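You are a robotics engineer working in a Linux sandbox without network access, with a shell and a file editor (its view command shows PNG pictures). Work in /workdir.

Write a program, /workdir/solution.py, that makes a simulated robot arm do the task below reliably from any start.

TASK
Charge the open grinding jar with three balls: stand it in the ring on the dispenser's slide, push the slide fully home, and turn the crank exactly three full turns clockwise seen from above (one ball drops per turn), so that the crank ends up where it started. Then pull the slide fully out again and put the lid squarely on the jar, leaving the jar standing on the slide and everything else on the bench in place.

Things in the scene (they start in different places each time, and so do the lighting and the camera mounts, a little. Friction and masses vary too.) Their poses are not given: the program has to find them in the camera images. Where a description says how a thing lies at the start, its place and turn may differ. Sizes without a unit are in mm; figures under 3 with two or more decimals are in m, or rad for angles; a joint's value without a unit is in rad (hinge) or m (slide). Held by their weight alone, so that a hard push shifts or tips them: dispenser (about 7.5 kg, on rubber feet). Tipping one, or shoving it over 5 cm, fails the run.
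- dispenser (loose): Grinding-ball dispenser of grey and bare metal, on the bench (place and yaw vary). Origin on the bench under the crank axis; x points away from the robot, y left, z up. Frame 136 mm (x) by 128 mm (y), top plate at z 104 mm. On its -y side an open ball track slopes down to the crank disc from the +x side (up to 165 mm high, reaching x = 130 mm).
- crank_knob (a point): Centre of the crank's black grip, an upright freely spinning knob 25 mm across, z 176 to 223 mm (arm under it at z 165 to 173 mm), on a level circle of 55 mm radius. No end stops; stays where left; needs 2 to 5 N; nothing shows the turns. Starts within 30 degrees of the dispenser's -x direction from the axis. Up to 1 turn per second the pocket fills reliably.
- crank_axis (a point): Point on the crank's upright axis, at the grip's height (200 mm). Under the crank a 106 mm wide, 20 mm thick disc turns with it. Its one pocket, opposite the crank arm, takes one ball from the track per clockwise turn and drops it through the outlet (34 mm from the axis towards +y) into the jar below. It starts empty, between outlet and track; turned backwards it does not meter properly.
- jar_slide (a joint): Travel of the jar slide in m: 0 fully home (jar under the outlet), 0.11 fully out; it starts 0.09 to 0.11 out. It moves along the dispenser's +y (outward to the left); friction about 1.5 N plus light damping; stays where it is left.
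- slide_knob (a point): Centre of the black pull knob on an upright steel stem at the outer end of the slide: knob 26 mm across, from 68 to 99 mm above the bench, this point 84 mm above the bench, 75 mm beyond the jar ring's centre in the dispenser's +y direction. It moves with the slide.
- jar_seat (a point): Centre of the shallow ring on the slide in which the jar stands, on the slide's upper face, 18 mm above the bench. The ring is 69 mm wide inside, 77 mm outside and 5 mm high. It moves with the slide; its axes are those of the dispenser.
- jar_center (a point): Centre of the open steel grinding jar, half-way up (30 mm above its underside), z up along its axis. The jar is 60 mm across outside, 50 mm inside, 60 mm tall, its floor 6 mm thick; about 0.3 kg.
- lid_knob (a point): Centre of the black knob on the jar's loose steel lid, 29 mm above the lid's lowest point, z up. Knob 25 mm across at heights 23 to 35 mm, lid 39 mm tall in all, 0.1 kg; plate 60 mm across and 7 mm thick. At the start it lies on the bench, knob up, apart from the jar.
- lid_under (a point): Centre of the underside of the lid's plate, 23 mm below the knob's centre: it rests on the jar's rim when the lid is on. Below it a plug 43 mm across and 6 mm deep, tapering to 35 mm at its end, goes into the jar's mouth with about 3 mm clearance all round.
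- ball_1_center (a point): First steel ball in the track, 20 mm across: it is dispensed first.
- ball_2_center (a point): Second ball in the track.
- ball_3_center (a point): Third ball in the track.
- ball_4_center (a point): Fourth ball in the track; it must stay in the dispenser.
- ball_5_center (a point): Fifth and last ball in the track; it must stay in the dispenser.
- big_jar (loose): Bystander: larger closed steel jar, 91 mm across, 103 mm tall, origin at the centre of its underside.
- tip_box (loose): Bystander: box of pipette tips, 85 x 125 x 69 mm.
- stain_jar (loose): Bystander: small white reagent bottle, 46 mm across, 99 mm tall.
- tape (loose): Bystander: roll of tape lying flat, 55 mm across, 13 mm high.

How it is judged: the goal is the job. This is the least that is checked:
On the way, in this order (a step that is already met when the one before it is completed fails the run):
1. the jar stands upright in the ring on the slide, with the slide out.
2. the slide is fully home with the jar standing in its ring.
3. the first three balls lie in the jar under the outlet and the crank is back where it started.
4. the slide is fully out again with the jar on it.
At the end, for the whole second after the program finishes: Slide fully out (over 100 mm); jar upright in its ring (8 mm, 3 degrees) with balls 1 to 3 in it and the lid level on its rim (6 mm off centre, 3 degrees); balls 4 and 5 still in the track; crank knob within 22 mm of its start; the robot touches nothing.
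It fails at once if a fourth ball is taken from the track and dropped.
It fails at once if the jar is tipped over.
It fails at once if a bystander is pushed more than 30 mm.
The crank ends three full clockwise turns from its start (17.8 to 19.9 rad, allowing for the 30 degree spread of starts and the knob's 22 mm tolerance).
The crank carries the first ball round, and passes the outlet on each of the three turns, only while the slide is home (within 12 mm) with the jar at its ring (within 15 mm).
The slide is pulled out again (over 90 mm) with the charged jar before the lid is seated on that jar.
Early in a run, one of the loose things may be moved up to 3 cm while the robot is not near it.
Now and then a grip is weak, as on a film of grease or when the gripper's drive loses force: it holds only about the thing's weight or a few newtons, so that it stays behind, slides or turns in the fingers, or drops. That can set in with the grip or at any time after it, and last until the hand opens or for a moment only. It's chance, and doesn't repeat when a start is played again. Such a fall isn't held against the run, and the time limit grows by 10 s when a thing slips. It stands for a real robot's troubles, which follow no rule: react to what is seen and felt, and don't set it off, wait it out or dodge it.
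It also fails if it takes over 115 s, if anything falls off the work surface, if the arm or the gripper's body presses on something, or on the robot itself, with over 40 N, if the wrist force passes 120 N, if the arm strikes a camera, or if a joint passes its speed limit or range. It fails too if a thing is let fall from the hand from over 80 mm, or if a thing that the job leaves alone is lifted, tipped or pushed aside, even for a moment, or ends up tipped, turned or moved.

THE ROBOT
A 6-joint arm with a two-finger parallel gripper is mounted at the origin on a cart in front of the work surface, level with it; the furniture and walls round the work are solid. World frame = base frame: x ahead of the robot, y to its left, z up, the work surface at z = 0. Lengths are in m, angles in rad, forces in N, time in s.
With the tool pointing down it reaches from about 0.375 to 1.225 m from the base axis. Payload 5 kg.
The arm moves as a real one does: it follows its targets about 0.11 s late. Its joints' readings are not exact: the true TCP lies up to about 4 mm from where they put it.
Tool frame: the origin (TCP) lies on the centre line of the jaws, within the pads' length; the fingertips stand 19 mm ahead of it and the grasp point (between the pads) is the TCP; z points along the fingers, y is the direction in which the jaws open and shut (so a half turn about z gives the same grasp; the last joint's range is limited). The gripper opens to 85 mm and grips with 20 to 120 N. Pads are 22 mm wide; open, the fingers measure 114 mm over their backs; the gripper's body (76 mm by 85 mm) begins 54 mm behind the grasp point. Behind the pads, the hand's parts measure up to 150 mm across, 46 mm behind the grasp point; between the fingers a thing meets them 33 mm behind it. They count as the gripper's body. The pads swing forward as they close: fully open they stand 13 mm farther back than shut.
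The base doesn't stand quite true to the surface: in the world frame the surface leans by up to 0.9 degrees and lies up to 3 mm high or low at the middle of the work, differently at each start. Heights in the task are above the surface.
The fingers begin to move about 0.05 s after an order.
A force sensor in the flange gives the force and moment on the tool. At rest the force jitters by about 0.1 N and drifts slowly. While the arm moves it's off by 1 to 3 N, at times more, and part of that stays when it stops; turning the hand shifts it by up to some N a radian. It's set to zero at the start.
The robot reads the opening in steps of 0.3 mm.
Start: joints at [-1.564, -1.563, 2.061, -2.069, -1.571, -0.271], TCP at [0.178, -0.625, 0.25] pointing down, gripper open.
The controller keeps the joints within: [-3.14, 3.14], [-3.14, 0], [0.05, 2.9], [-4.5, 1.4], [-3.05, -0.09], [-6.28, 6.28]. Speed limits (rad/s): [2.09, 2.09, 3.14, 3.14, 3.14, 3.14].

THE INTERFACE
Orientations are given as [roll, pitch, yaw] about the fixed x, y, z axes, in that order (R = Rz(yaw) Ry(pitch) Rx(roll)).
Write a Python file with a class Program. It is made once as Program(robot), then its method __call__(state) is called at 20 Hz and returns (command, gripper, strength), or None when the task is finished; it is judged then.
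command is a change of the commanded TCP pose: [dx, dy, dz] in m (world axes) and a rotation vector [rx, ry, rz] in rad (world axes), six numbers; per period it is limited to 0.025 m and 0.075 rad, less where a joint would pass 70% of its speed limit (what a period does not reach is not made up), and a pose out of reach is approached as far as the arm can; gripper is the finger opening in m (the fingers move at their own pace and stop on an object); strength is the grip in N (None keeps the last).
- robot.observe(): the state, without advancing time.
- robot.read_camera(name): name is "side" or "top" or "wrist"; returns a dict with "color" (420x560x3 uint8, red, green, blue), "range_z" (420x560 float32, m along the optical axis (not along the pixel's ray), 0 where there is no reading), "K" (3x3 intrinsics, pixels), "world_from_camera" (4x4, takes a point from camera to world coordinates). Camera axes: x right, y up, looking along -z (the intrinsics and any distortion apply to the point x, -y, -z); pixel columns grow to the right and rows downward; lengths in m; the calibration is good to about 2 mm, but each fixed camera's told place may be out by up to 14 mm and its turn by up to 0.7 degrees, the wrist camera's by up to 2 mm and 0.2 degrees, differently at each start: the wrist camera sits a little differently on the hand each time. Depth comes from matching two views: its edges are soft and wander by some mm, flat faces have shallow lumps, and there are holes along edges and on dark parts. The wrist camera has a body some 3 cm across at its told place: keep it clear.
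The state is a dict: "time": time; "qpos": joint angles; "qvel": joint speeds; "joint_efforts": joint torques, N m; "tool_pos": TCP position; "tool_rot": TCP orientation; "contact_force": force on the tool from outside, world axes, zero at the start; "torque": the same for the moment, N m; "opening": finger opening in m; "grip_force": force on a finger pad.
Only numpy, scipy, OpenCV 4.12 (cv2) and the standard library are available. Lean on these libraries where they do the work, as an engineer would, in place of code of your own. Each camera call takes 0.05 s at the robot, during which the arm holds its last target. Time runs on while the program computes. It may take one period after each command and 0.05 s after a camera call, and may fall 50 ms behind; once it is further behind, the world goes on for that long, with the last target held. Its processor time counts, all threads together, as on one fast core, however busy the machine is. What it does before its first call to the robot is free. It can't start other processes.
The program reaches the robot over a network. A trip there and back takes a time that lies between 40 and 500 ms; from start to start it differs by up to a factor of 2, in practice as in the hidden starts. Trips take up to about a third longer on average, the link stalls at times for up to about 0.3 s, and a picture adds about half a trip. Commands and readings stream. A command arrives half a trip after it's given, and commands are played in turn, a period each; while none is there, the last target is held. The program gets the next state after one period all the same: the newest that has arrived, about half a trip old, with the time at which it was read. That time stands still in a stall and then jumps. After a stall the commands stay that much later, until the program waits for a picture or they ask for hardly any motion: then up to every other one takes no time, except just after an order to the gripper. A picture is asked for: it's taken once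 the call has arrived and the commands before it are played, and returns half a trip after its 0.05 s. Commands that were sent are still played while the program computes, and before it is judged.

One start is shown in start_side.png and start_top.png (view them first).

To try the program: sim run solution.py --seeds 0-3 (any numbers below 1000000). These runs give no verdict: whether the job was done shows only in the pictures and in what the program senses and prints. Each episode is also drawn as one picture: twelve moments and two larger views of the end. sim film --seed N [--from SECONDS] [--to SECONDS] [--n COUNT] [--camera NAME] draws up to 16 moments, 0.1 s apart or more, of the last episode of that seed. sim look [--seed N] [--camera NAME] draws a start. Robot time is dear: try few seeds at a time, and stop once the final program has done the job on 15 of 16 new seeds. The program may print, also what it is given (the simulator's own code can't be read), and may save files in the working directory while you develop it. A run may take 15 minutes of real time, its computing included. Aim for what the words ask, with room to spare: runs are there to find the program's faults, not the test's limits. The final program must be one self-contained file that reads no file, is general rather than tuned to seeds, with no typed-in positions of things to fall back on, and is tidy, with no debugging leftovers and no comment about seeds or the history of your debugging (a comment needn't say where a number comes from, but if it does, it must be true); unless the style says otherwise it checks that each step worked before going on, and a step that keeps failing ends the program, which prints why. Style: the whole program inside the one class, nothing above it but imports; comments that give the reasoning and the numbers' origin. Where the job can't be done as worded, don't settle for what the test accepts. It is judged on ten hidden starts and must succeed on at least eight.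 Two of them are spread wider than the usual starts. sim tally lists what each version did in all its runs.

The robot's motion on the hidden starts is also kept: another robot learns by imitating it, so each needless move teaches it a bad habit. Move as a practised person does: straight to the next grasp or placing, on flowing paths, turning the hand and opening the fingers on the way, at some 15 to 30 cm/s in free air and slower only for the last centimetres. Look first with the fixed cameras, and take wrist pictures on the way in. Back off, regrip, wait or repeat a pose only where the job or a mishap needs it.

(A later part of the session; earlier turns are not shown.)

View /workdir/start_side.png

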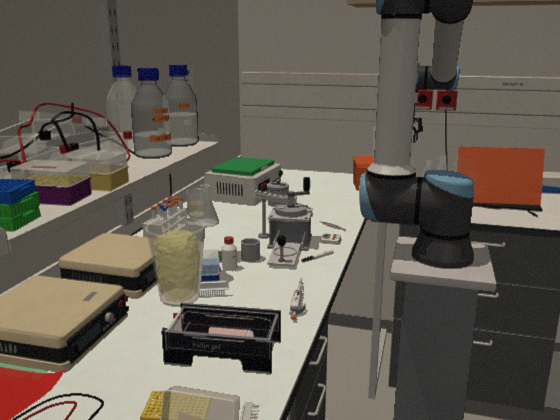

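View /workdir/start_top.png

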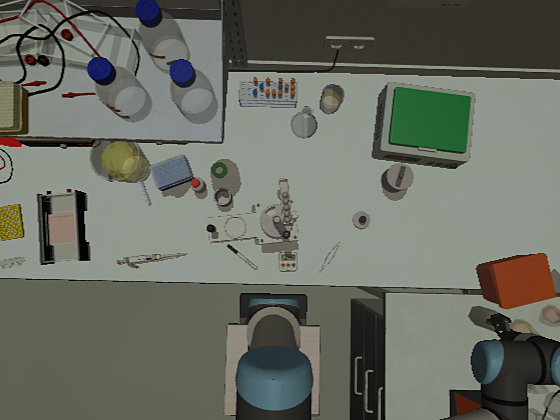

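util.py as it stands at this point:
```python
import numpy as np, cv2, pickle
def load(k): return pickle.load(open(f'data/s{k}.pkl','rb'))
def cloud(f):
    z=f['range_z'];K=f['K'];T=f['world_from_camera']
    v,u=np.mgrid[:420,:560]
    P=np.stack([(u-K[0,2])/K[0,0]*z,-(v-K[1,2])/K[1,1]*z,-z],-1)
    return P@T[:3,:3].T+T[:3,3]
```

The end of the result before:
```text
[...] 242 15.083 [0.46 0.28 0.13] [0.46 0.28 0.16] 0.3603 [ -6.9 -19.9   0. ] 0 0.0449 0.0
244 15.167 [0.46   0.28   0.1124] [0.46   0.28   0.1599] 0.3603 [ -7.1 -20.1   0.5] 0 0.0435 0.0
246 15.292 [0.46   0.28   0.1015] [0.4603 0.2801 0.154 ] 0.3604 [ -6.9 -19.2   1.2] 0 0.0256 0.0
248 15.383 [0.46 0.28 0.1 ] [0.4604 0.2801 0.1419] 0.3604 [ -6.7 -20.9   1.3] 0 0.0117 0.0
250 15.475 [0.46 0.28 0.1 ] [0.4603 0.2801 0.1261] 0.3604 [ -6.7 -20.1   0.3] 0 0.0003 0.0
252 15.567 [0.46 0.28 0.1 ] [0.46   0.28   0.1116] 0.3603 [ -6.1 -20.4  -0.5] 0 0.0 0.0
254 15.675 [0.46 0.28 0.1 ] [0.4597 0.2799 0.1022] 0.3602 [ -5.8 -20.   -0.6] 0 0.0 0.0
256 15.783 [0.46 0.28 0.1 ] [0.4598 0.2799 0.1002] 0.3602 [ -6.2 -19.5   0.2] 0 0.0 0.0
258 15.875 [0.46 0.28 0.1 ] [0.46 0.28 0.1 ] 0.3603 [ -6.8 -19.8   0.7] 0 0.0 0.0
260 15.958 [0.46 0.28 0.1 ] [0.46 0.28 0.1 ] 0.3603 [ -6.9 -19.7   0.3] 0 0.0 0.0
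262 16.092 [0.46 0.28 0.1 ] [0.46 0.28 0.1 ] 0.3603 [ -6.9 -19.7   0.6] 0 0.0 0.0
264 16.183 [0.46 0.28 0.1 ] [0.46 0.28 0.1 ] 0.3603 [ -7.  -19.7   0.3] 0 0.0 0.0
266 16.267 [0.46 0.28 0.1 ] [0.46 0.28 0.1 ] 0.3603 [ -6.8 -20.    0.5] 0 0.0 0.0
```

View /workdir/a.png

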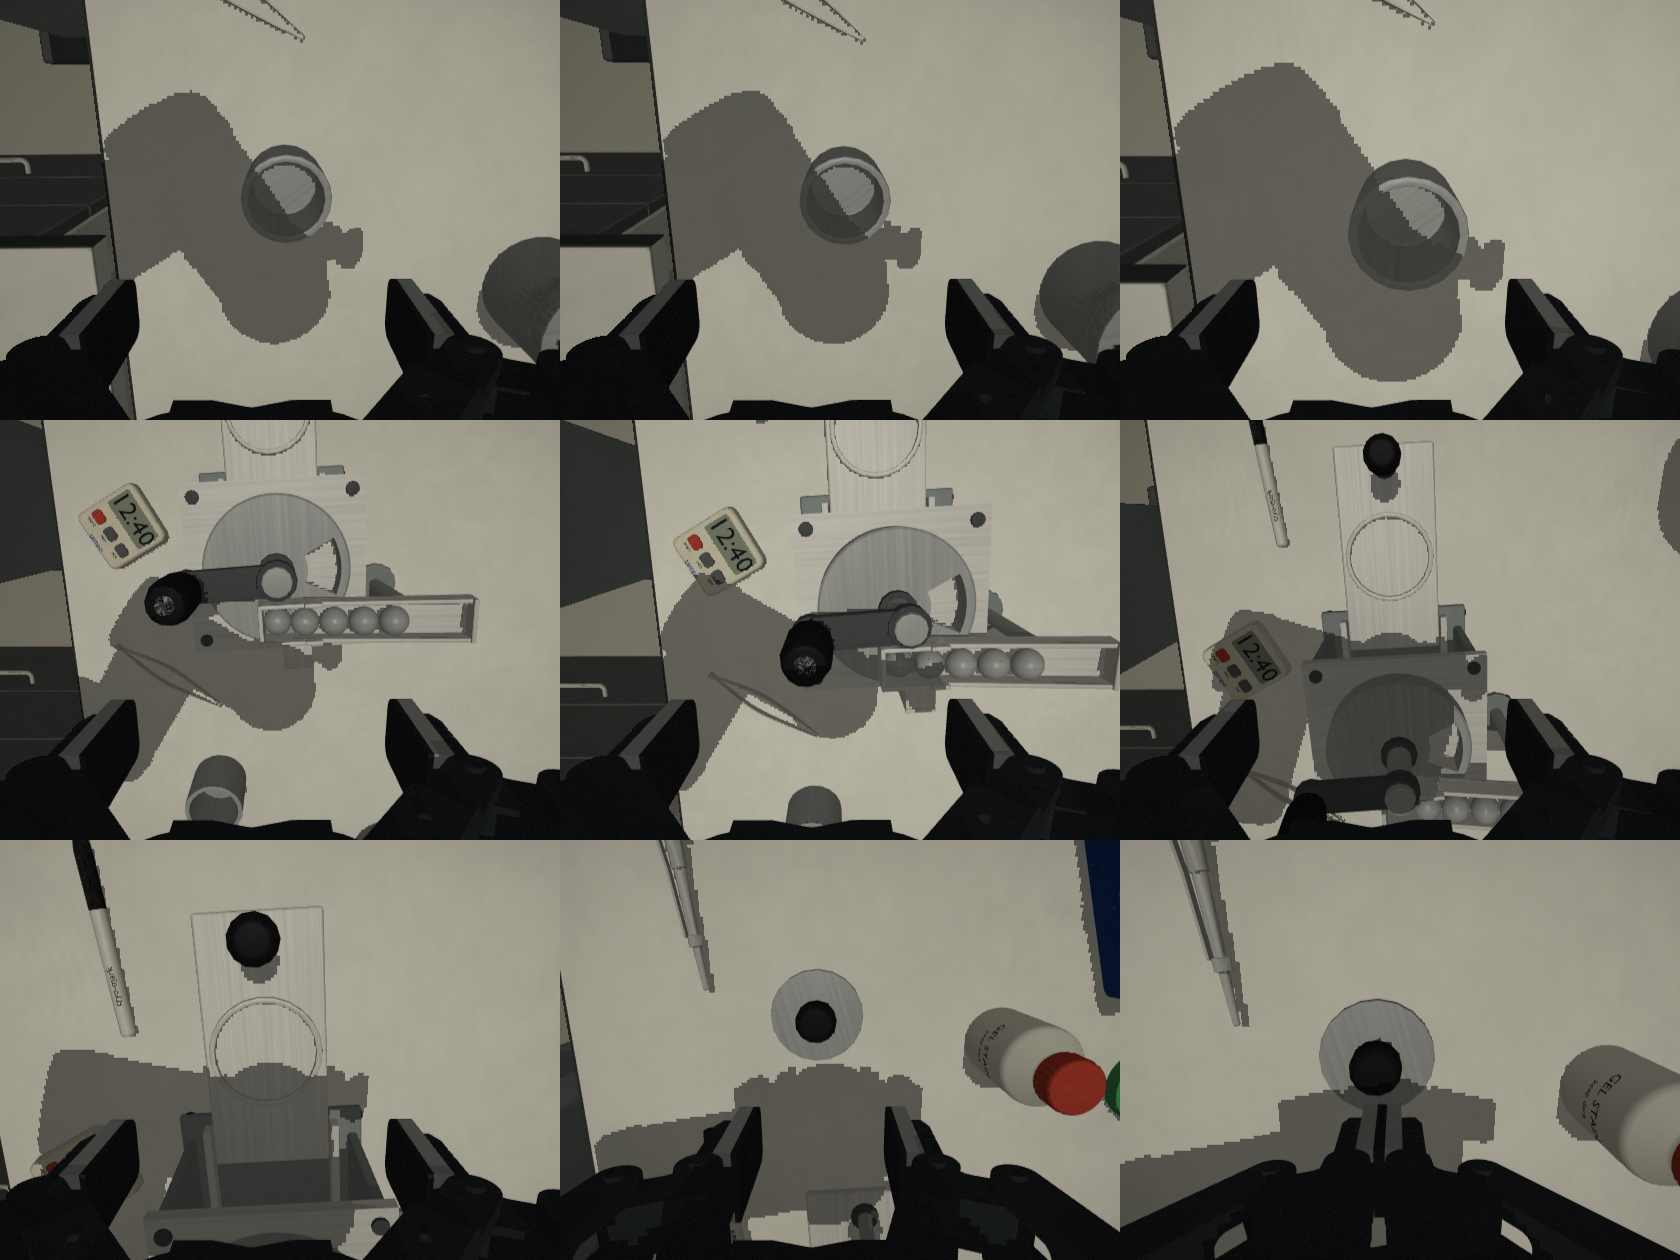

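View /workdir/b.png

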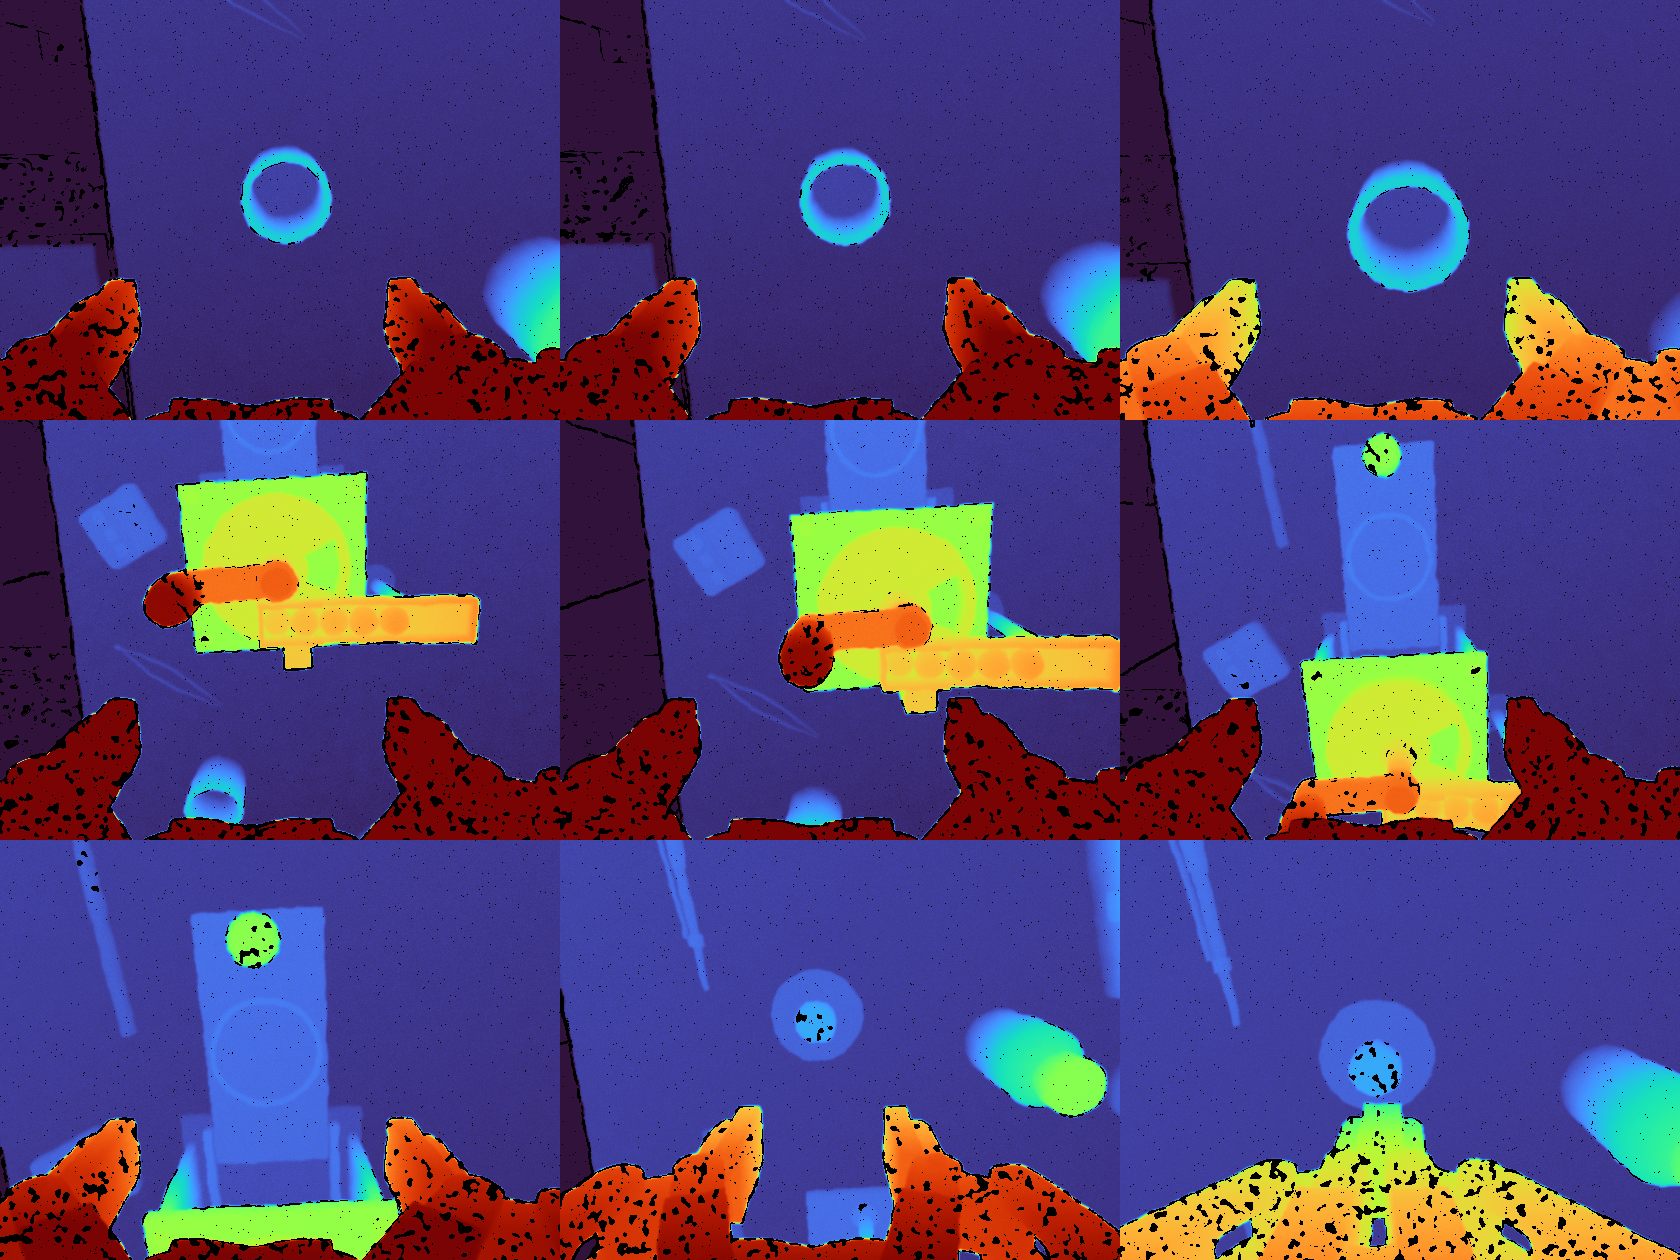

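```bash
cd /workdir; cat > v4.py <<'E'
from util import *
from scipy.optimize import least_squares
log,pics=pickle.load(open('ex1.pkl','rb'))
def plane(P,ok):
    Q=P[ok&(abs(P[...,2])<.012)&(P[...,0]>.3)]
    A=np.c_[Q[:,:2],np.ones(len(Q))]; c=np.array([0,0,np.median(Q[:,2])])
    for t in (.008,.004,.002,.0015):
        m=abs(A@c-Q[:,2])<t; c=np.linalg.lstsq(A[m],Q[m,2],rcond=None)[0]
    return c,np.std((A@c-Q[:,2])[m])
def circ(Q,c):
    r=least_squares(lambda x:np.hypot(*(Q-x[:2]).T)-x[2],[*c,.03],loss='soft_l1',f_scale=.002);return r.x.round(4)
ims=[]
for k,(f,st,p,y) in enumerate(pics):
    P=cloud(f);ok=f['range_z']>0;c,s=plane(P,ok);h=P[...,2]-P[...,:2]@c[:2]-c[2]
    print(k,c.round(4),s.round(5),'z at work',(c@[.5,0,1]).round(4),(c@[*p[:2],1]).round(4))
    near=lambda c,r:ok&(np.hypot(P[...,0]-c[0],P[...,1]-c[1])<r)
    if k<3:
        m=near((.42,-.33),.06)&(h>.02)&(h<.07); print('  jar',circ(P[m][:,:2],(.42,-.33)),np.percentile(h[m],[50,80,95]))
        m&=h>.055; print('  rim',circ(P[m][:,:2],(.42,-.33)))
    if k in(5,6):
        m=near((.5,.08),.05)&(h>.0205)&(h<.026); print('  ring',circ(P[m][:,:2],(.5,.08)),m.sum(),np.median(h[near((.5,.08),.02)]))
        m=near((.49,.15),.03)&(h>.085)&(h<.11); print('  knob',P[m].mean(0),np.percentile(h[m],95))
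    if k in(3,4,5):
        m=near((.5,-.06),.03)&(h>.175)&(h<.19); print('  hub',P[m].mean(0),np.percentile(h[m],[50,95]))
    if k in(3,4,6,7):
        cx,cy={3:(.53,-.04),4:(.53,-.04),6:(.5,.08),7:(.46,.28)}[k]
        r=.0004;n=640
        H=np.zeros((n,n),'f4')-1
        i=((cx-P[...,0])/r+n/2).astype(int);j=((cy-P[...,1])/r+n/2).astype(int)
        m=ok&(i>=0)&(i<n)&(j>=0)&(j<n)&(f['range_z']>.155)
        np.maximum.at(H,(i[m],j[m]),h[m]); H=cv2.dilate(H,np.ones((2,2)))
        im=cv2.applyColorMap(((H%.05)/.05*255).astype('u1'),cv2.COLORMAP_TURBO);im[H<-.5]=0
        for t in range(-12,13,2):
            cv2.putText(im,f'{cx-t*.01:.2f}',(0,int(n/2+t*.01/r)),0,.35,(255,255,255));cv2.putText(im,f'|{cy-t*.01:.2f}',(int(n/2+t*.01/r),n-4),0,.35,(255,255,255))
        ims.append(im)
cv2.imwrite('a.png',np.vstack([np.hstack(ims[:2]),np.hstack(ims[2:])]))
E
python3 v4.py
```

View /workdir/a.png

```text
0 [-0.0031  0.0155  0.0061] 0.00065 z at work 0.0046 -0.0003
  jar [ 0.4312 -0.3249  0.0268] [0.05296415 0.05932217 0.06037975]
  rim [ 0.4311 -0.3258  0.027 ]
1 [-0.0032  0.0156  0.0062] 0.00065 z at work 0.0046 -0.0003
  jar [ 0.431  -0.3248  0.0268] [0.05250365 0.05933562 0.06037724]
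  rim [ 0.4311 -0.3256  0.027 ]
2 [-0.0032  0.0156  0.0059] 0.00062 z at work 0.0043 -0.0006
  jar [ 0.4311 -0.3249  0.0269] [0.05221598 0.05942514 0.06034205]
  rim [ 0.4313 -0.3259  0.027 ]
3 [-0.0066  0.0143  0.0064] 0.00069 z at work 0.0032 0.002
  hub [ 0.50227852 -0.05989127  0.18057603] [0.17868174 0.17998235]
4 [-0.0066  0.0143  0.006 ] 0.00068 z at work 0.0027 0.002
  hub [ 0.50203295 -0.05957214  0.18022685] [0.17868331 0.17992795]
5 [-0.0082  0.013   0.0064] 0.00069 z at work 0.0023 0.0029
  ring [0.4931 0.0703 0.0361] 1329 0.018244563917372735
  knob [0.4905249  0.14305172 0.1013268 ] 0.09995371871089838
  hub [ 0.50147212 -0.05861535  0.17979557] [0.1785729  0.17971722]
6 [-0.0085  0.0126  0.0061] 0.00064 z at work 0.0019 0.0029
  ring [0.4938 0.0702 0.0361] 2060 0.01938362012834893
  knob [0.49023447 0.14435058 0.10100697] 0.0999511987872495
7 [-0.0097  0.0099  0.0063] 0.00064 z at work 0.0014 0.0046
8 [-0.0096  0.0098  0.0061] 0.00061 z at work 0.0013 0.0044
```

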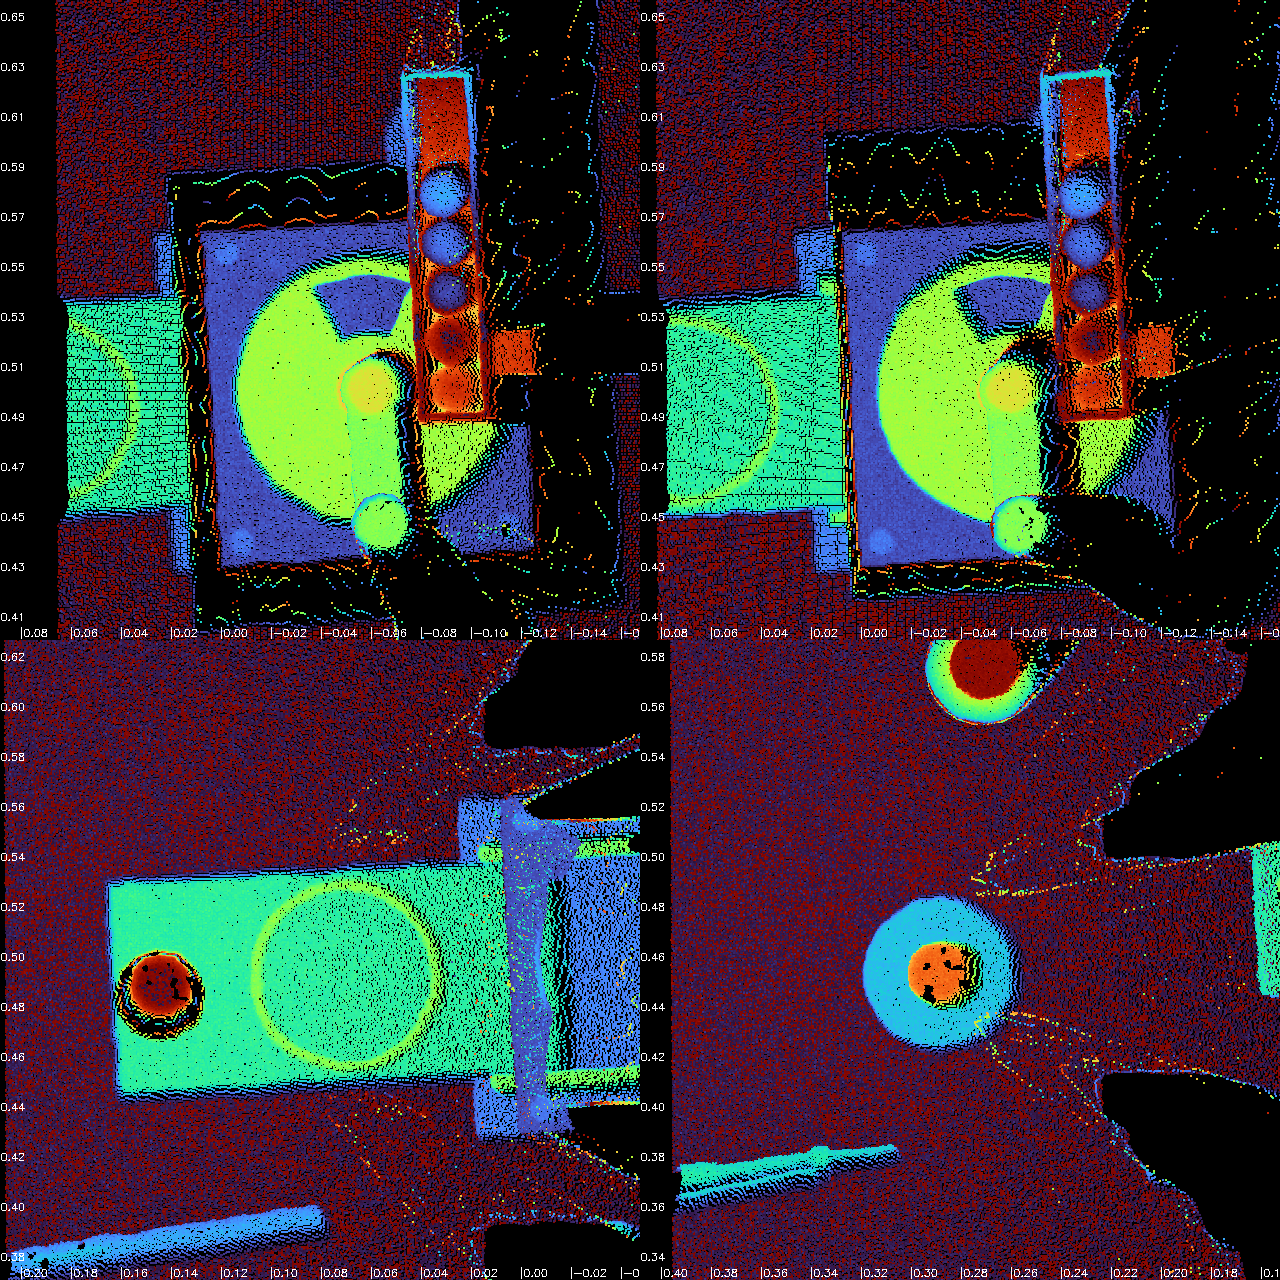

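```bash
cd /workdir; cat > v5.py <<'E'
from util import *
from scipy.spatial.transform import Rotation as Rot
ims=[]
for k in range(12):
    d=load(k);f=d['wrist'];st=d['st']
    R=Rot.from_euler('xyz',st['tool_rot']).as_matrix()
    P=(cloud(f)[f['range_z']>0]-st['tool_pos'])@R
    m=(P[:,2]<.0)&(P[:,2]>-.022)&(abs(P[:,0])<.007)&(abs(abs(P[:,1])-.0425)<.006)
    l=np.median(P[m&(P[:,1]>0),1]);r=np.median(P[m&(P[:,1]<0),1])
    m=(P[:,2]<.0)&(P[:,2]>-.02)&(P[:,0]>.005)&(abs(abs(P[:,1]-(l+r)/2)-.047)<.002)
    x=np.median(P[m,0])
    m=(P[:,2]<.02)&(P[:,2]>-.02)&(P[:,0]>.005)&(abs(abs(P[:,1]-(l+r)/2)-.046)<.002)
    T=f['world_from_camera']
    print(k,((T[:3,3]-st['tool_pos'])@R).round(4),'y',round((l+r)/2*1e3,2),round((l-r)*1e3,1),'x',round(x*1e3,2),'tip',np.percentile(P[m,2],97).round(4))
    f=d['top'];Q=cloud(f)[f['range_z']>0]
    m=(Q[:,2]>.25)&(Q[:,2]<.45)&(Q[:,0]>.6)&(Q[:,0]<.8)&(Q[:,1]>.1)&(Q[:,1]<.3)
    print('     shelf',np.percentile(Q[m],[1,50],axis=0).round(3).tolist())
    if k==0:
        P=P[P[:,2]<.03]
        im=np.zeros((500,1400,3),'u1')
        im[np.clip((P[:,2]*4000+350).astype(int),0,499),np.clip((P[:,1]*4000+450).astype(int),0,899)]=255
        im[np.clip((P[:,2]*4000+350).astype(int),0,499),np.clip((P[:,0]*4000+1150).astype(int),0,1399)]=255
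        im[350,:,2]=255;im[:,450,2]=255;im[:,1150,2]=255
        cv2.imwrite('a.png',im)
E
python3 v5.py
```

View /workdir/a.png

View /workdir/pics/film_13_0.png

```text
0 [ 0.0664  0.0055 -0.1226] y 0.68 85.2 x 10.78 tip 0.0022
     shelf [[0.705, 0.145, 0.33], [0.744, 0.215, 0.37]]
1 [ 0.0664  0.0055 -0.1226] y -1.41 85.4 x 10.91 tip 0.0025
     shelf [[0.688, 0.165, 0.315], [0.731, 0.216, 0.355]]
2 [ 0.0664  0.0055 -0.1226] y 0.09 85.6 x 10.1 tip 0.0022
     shelf [[0.702, 0.147, 0.329], [0.741, 0.215, 0.376]]
3 [ 0.0664  0.0055 -0.1226] y 0.04 85.6 x 11.72 tip 0.0017
     shelf [[0.688, 0.14, 0.318], [0.73, 0.21, 0.366]]
4 [ 0.0664  0.0055 -0.1226] y -0.06 85.6 x 12.03 tip 0.0032
     shelf [[0.689, 0.151, 0.31], [0.733, 0.213, 0.351]]
5 [ 0.0664  0.0055 -0.1226] y 0.42 85.4 x 13.14 tip 0.0035
     shelf [[0.695, 0.144, 0.304], [0.736, 0.214, 0.357]]
6 [ 0.0664  0.0055 -0.1226] y 0.58 85.4 x 11.83 tip 0.0025
     shelf [[0.693, 0.147, 0.318], [0.737, 0.212, 0.365]]
7 [ 0.0664  0.0055 -0.1226] y -0.61 85.2 x 11.84 tip 0.0032
     shelf [[0.69, 0.148, 0.315], [0.731, 0.218, 0.37]]
8 [ 0.0664  0.0055 -0.1226] y -0.71 85.3 x 11.3 tip 0.0028
     shelf [[0.697, 0.145, 0.321], [0.738, 0.214, 0.364]]
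9 [ 0.0664  0.0055 -0.1226] y 0.76 85.3 x 11.74 tip 0.0021
     shelf [[0.713, 0.157, 0.305], [0.753, 0.218, 0.358]]
10 [ 0.0664  0.0055 -0.1226] y -1.36 85.4 x 10.48 tip 0.0028
     shelf [[0.695, 0.15, 0.326], [0.739, 0.215, 0.363]]
11 [ 0.0664  0.0055 -0.1226] y 0.49 85.2 x 10.07 tip 0.0028
     shelf [[0.676, 0.151, 0.322], [0.719, 0.214, 0.354]]
```

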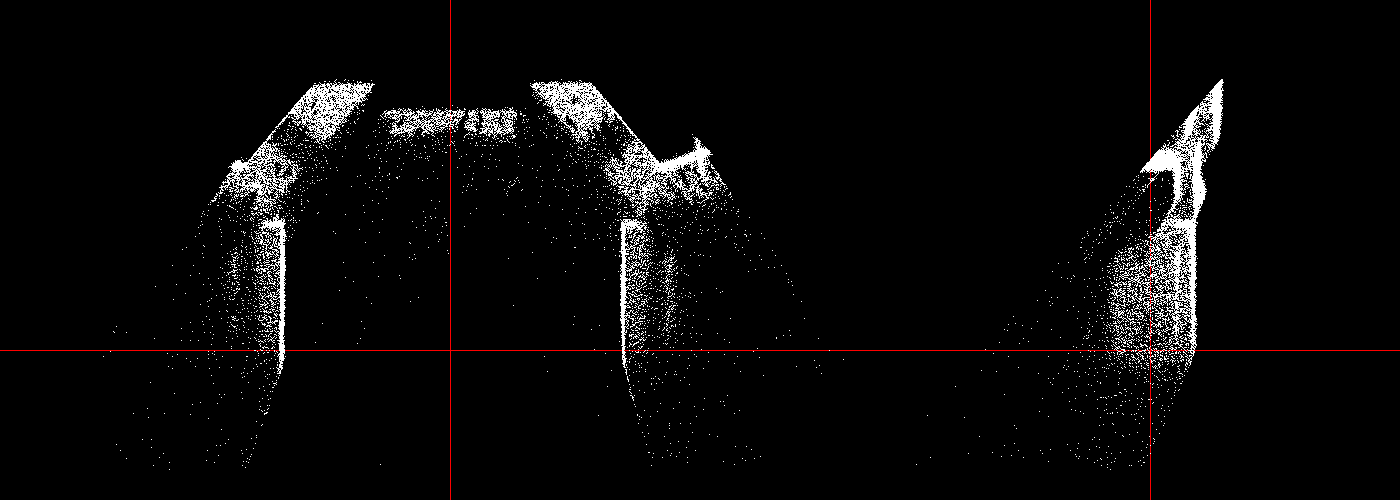

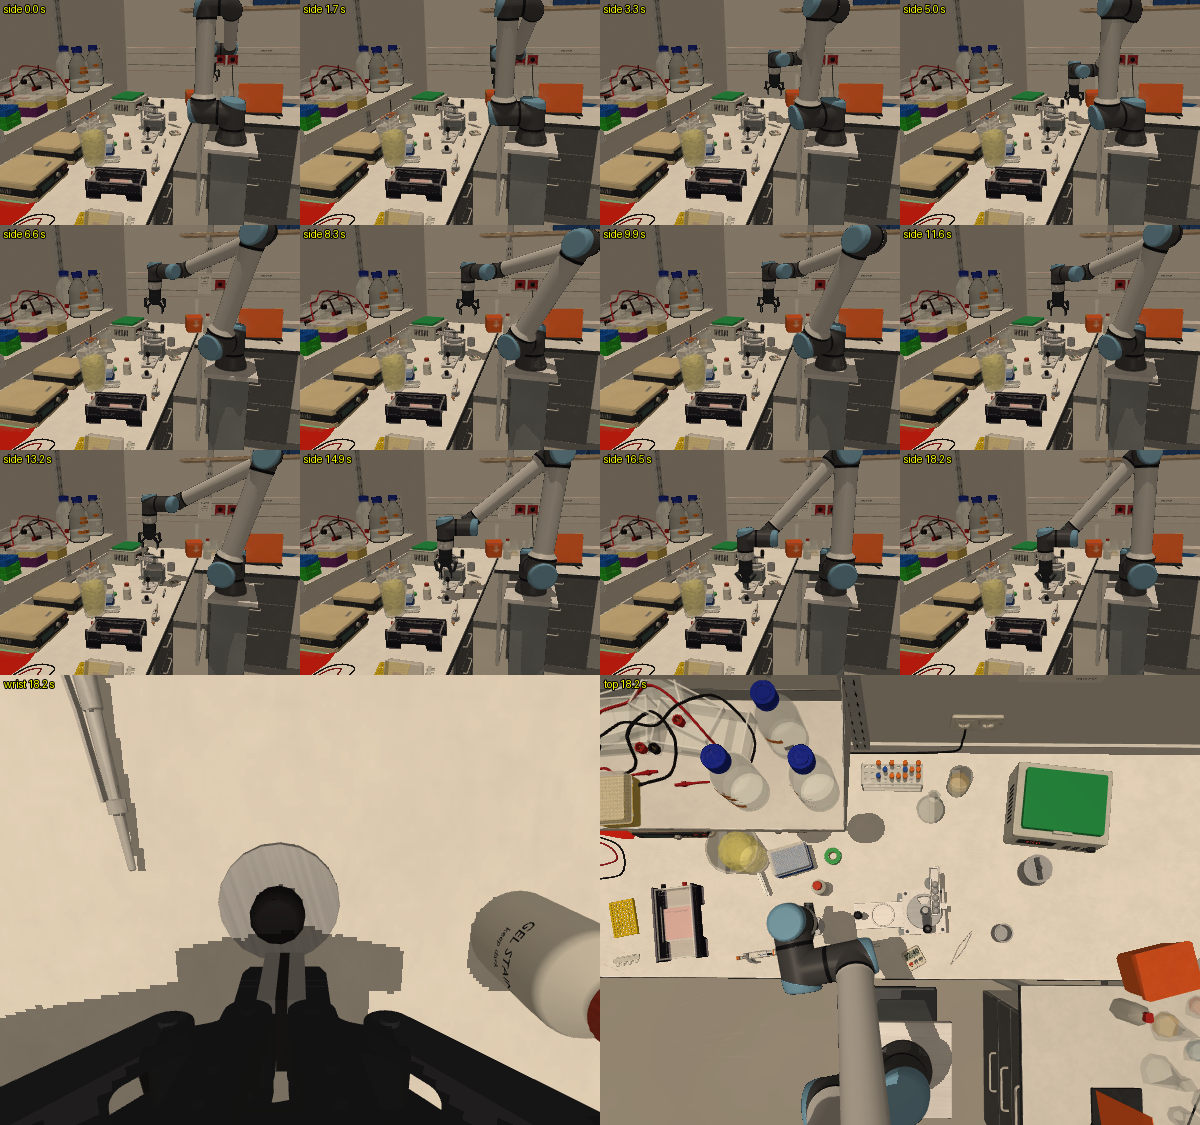

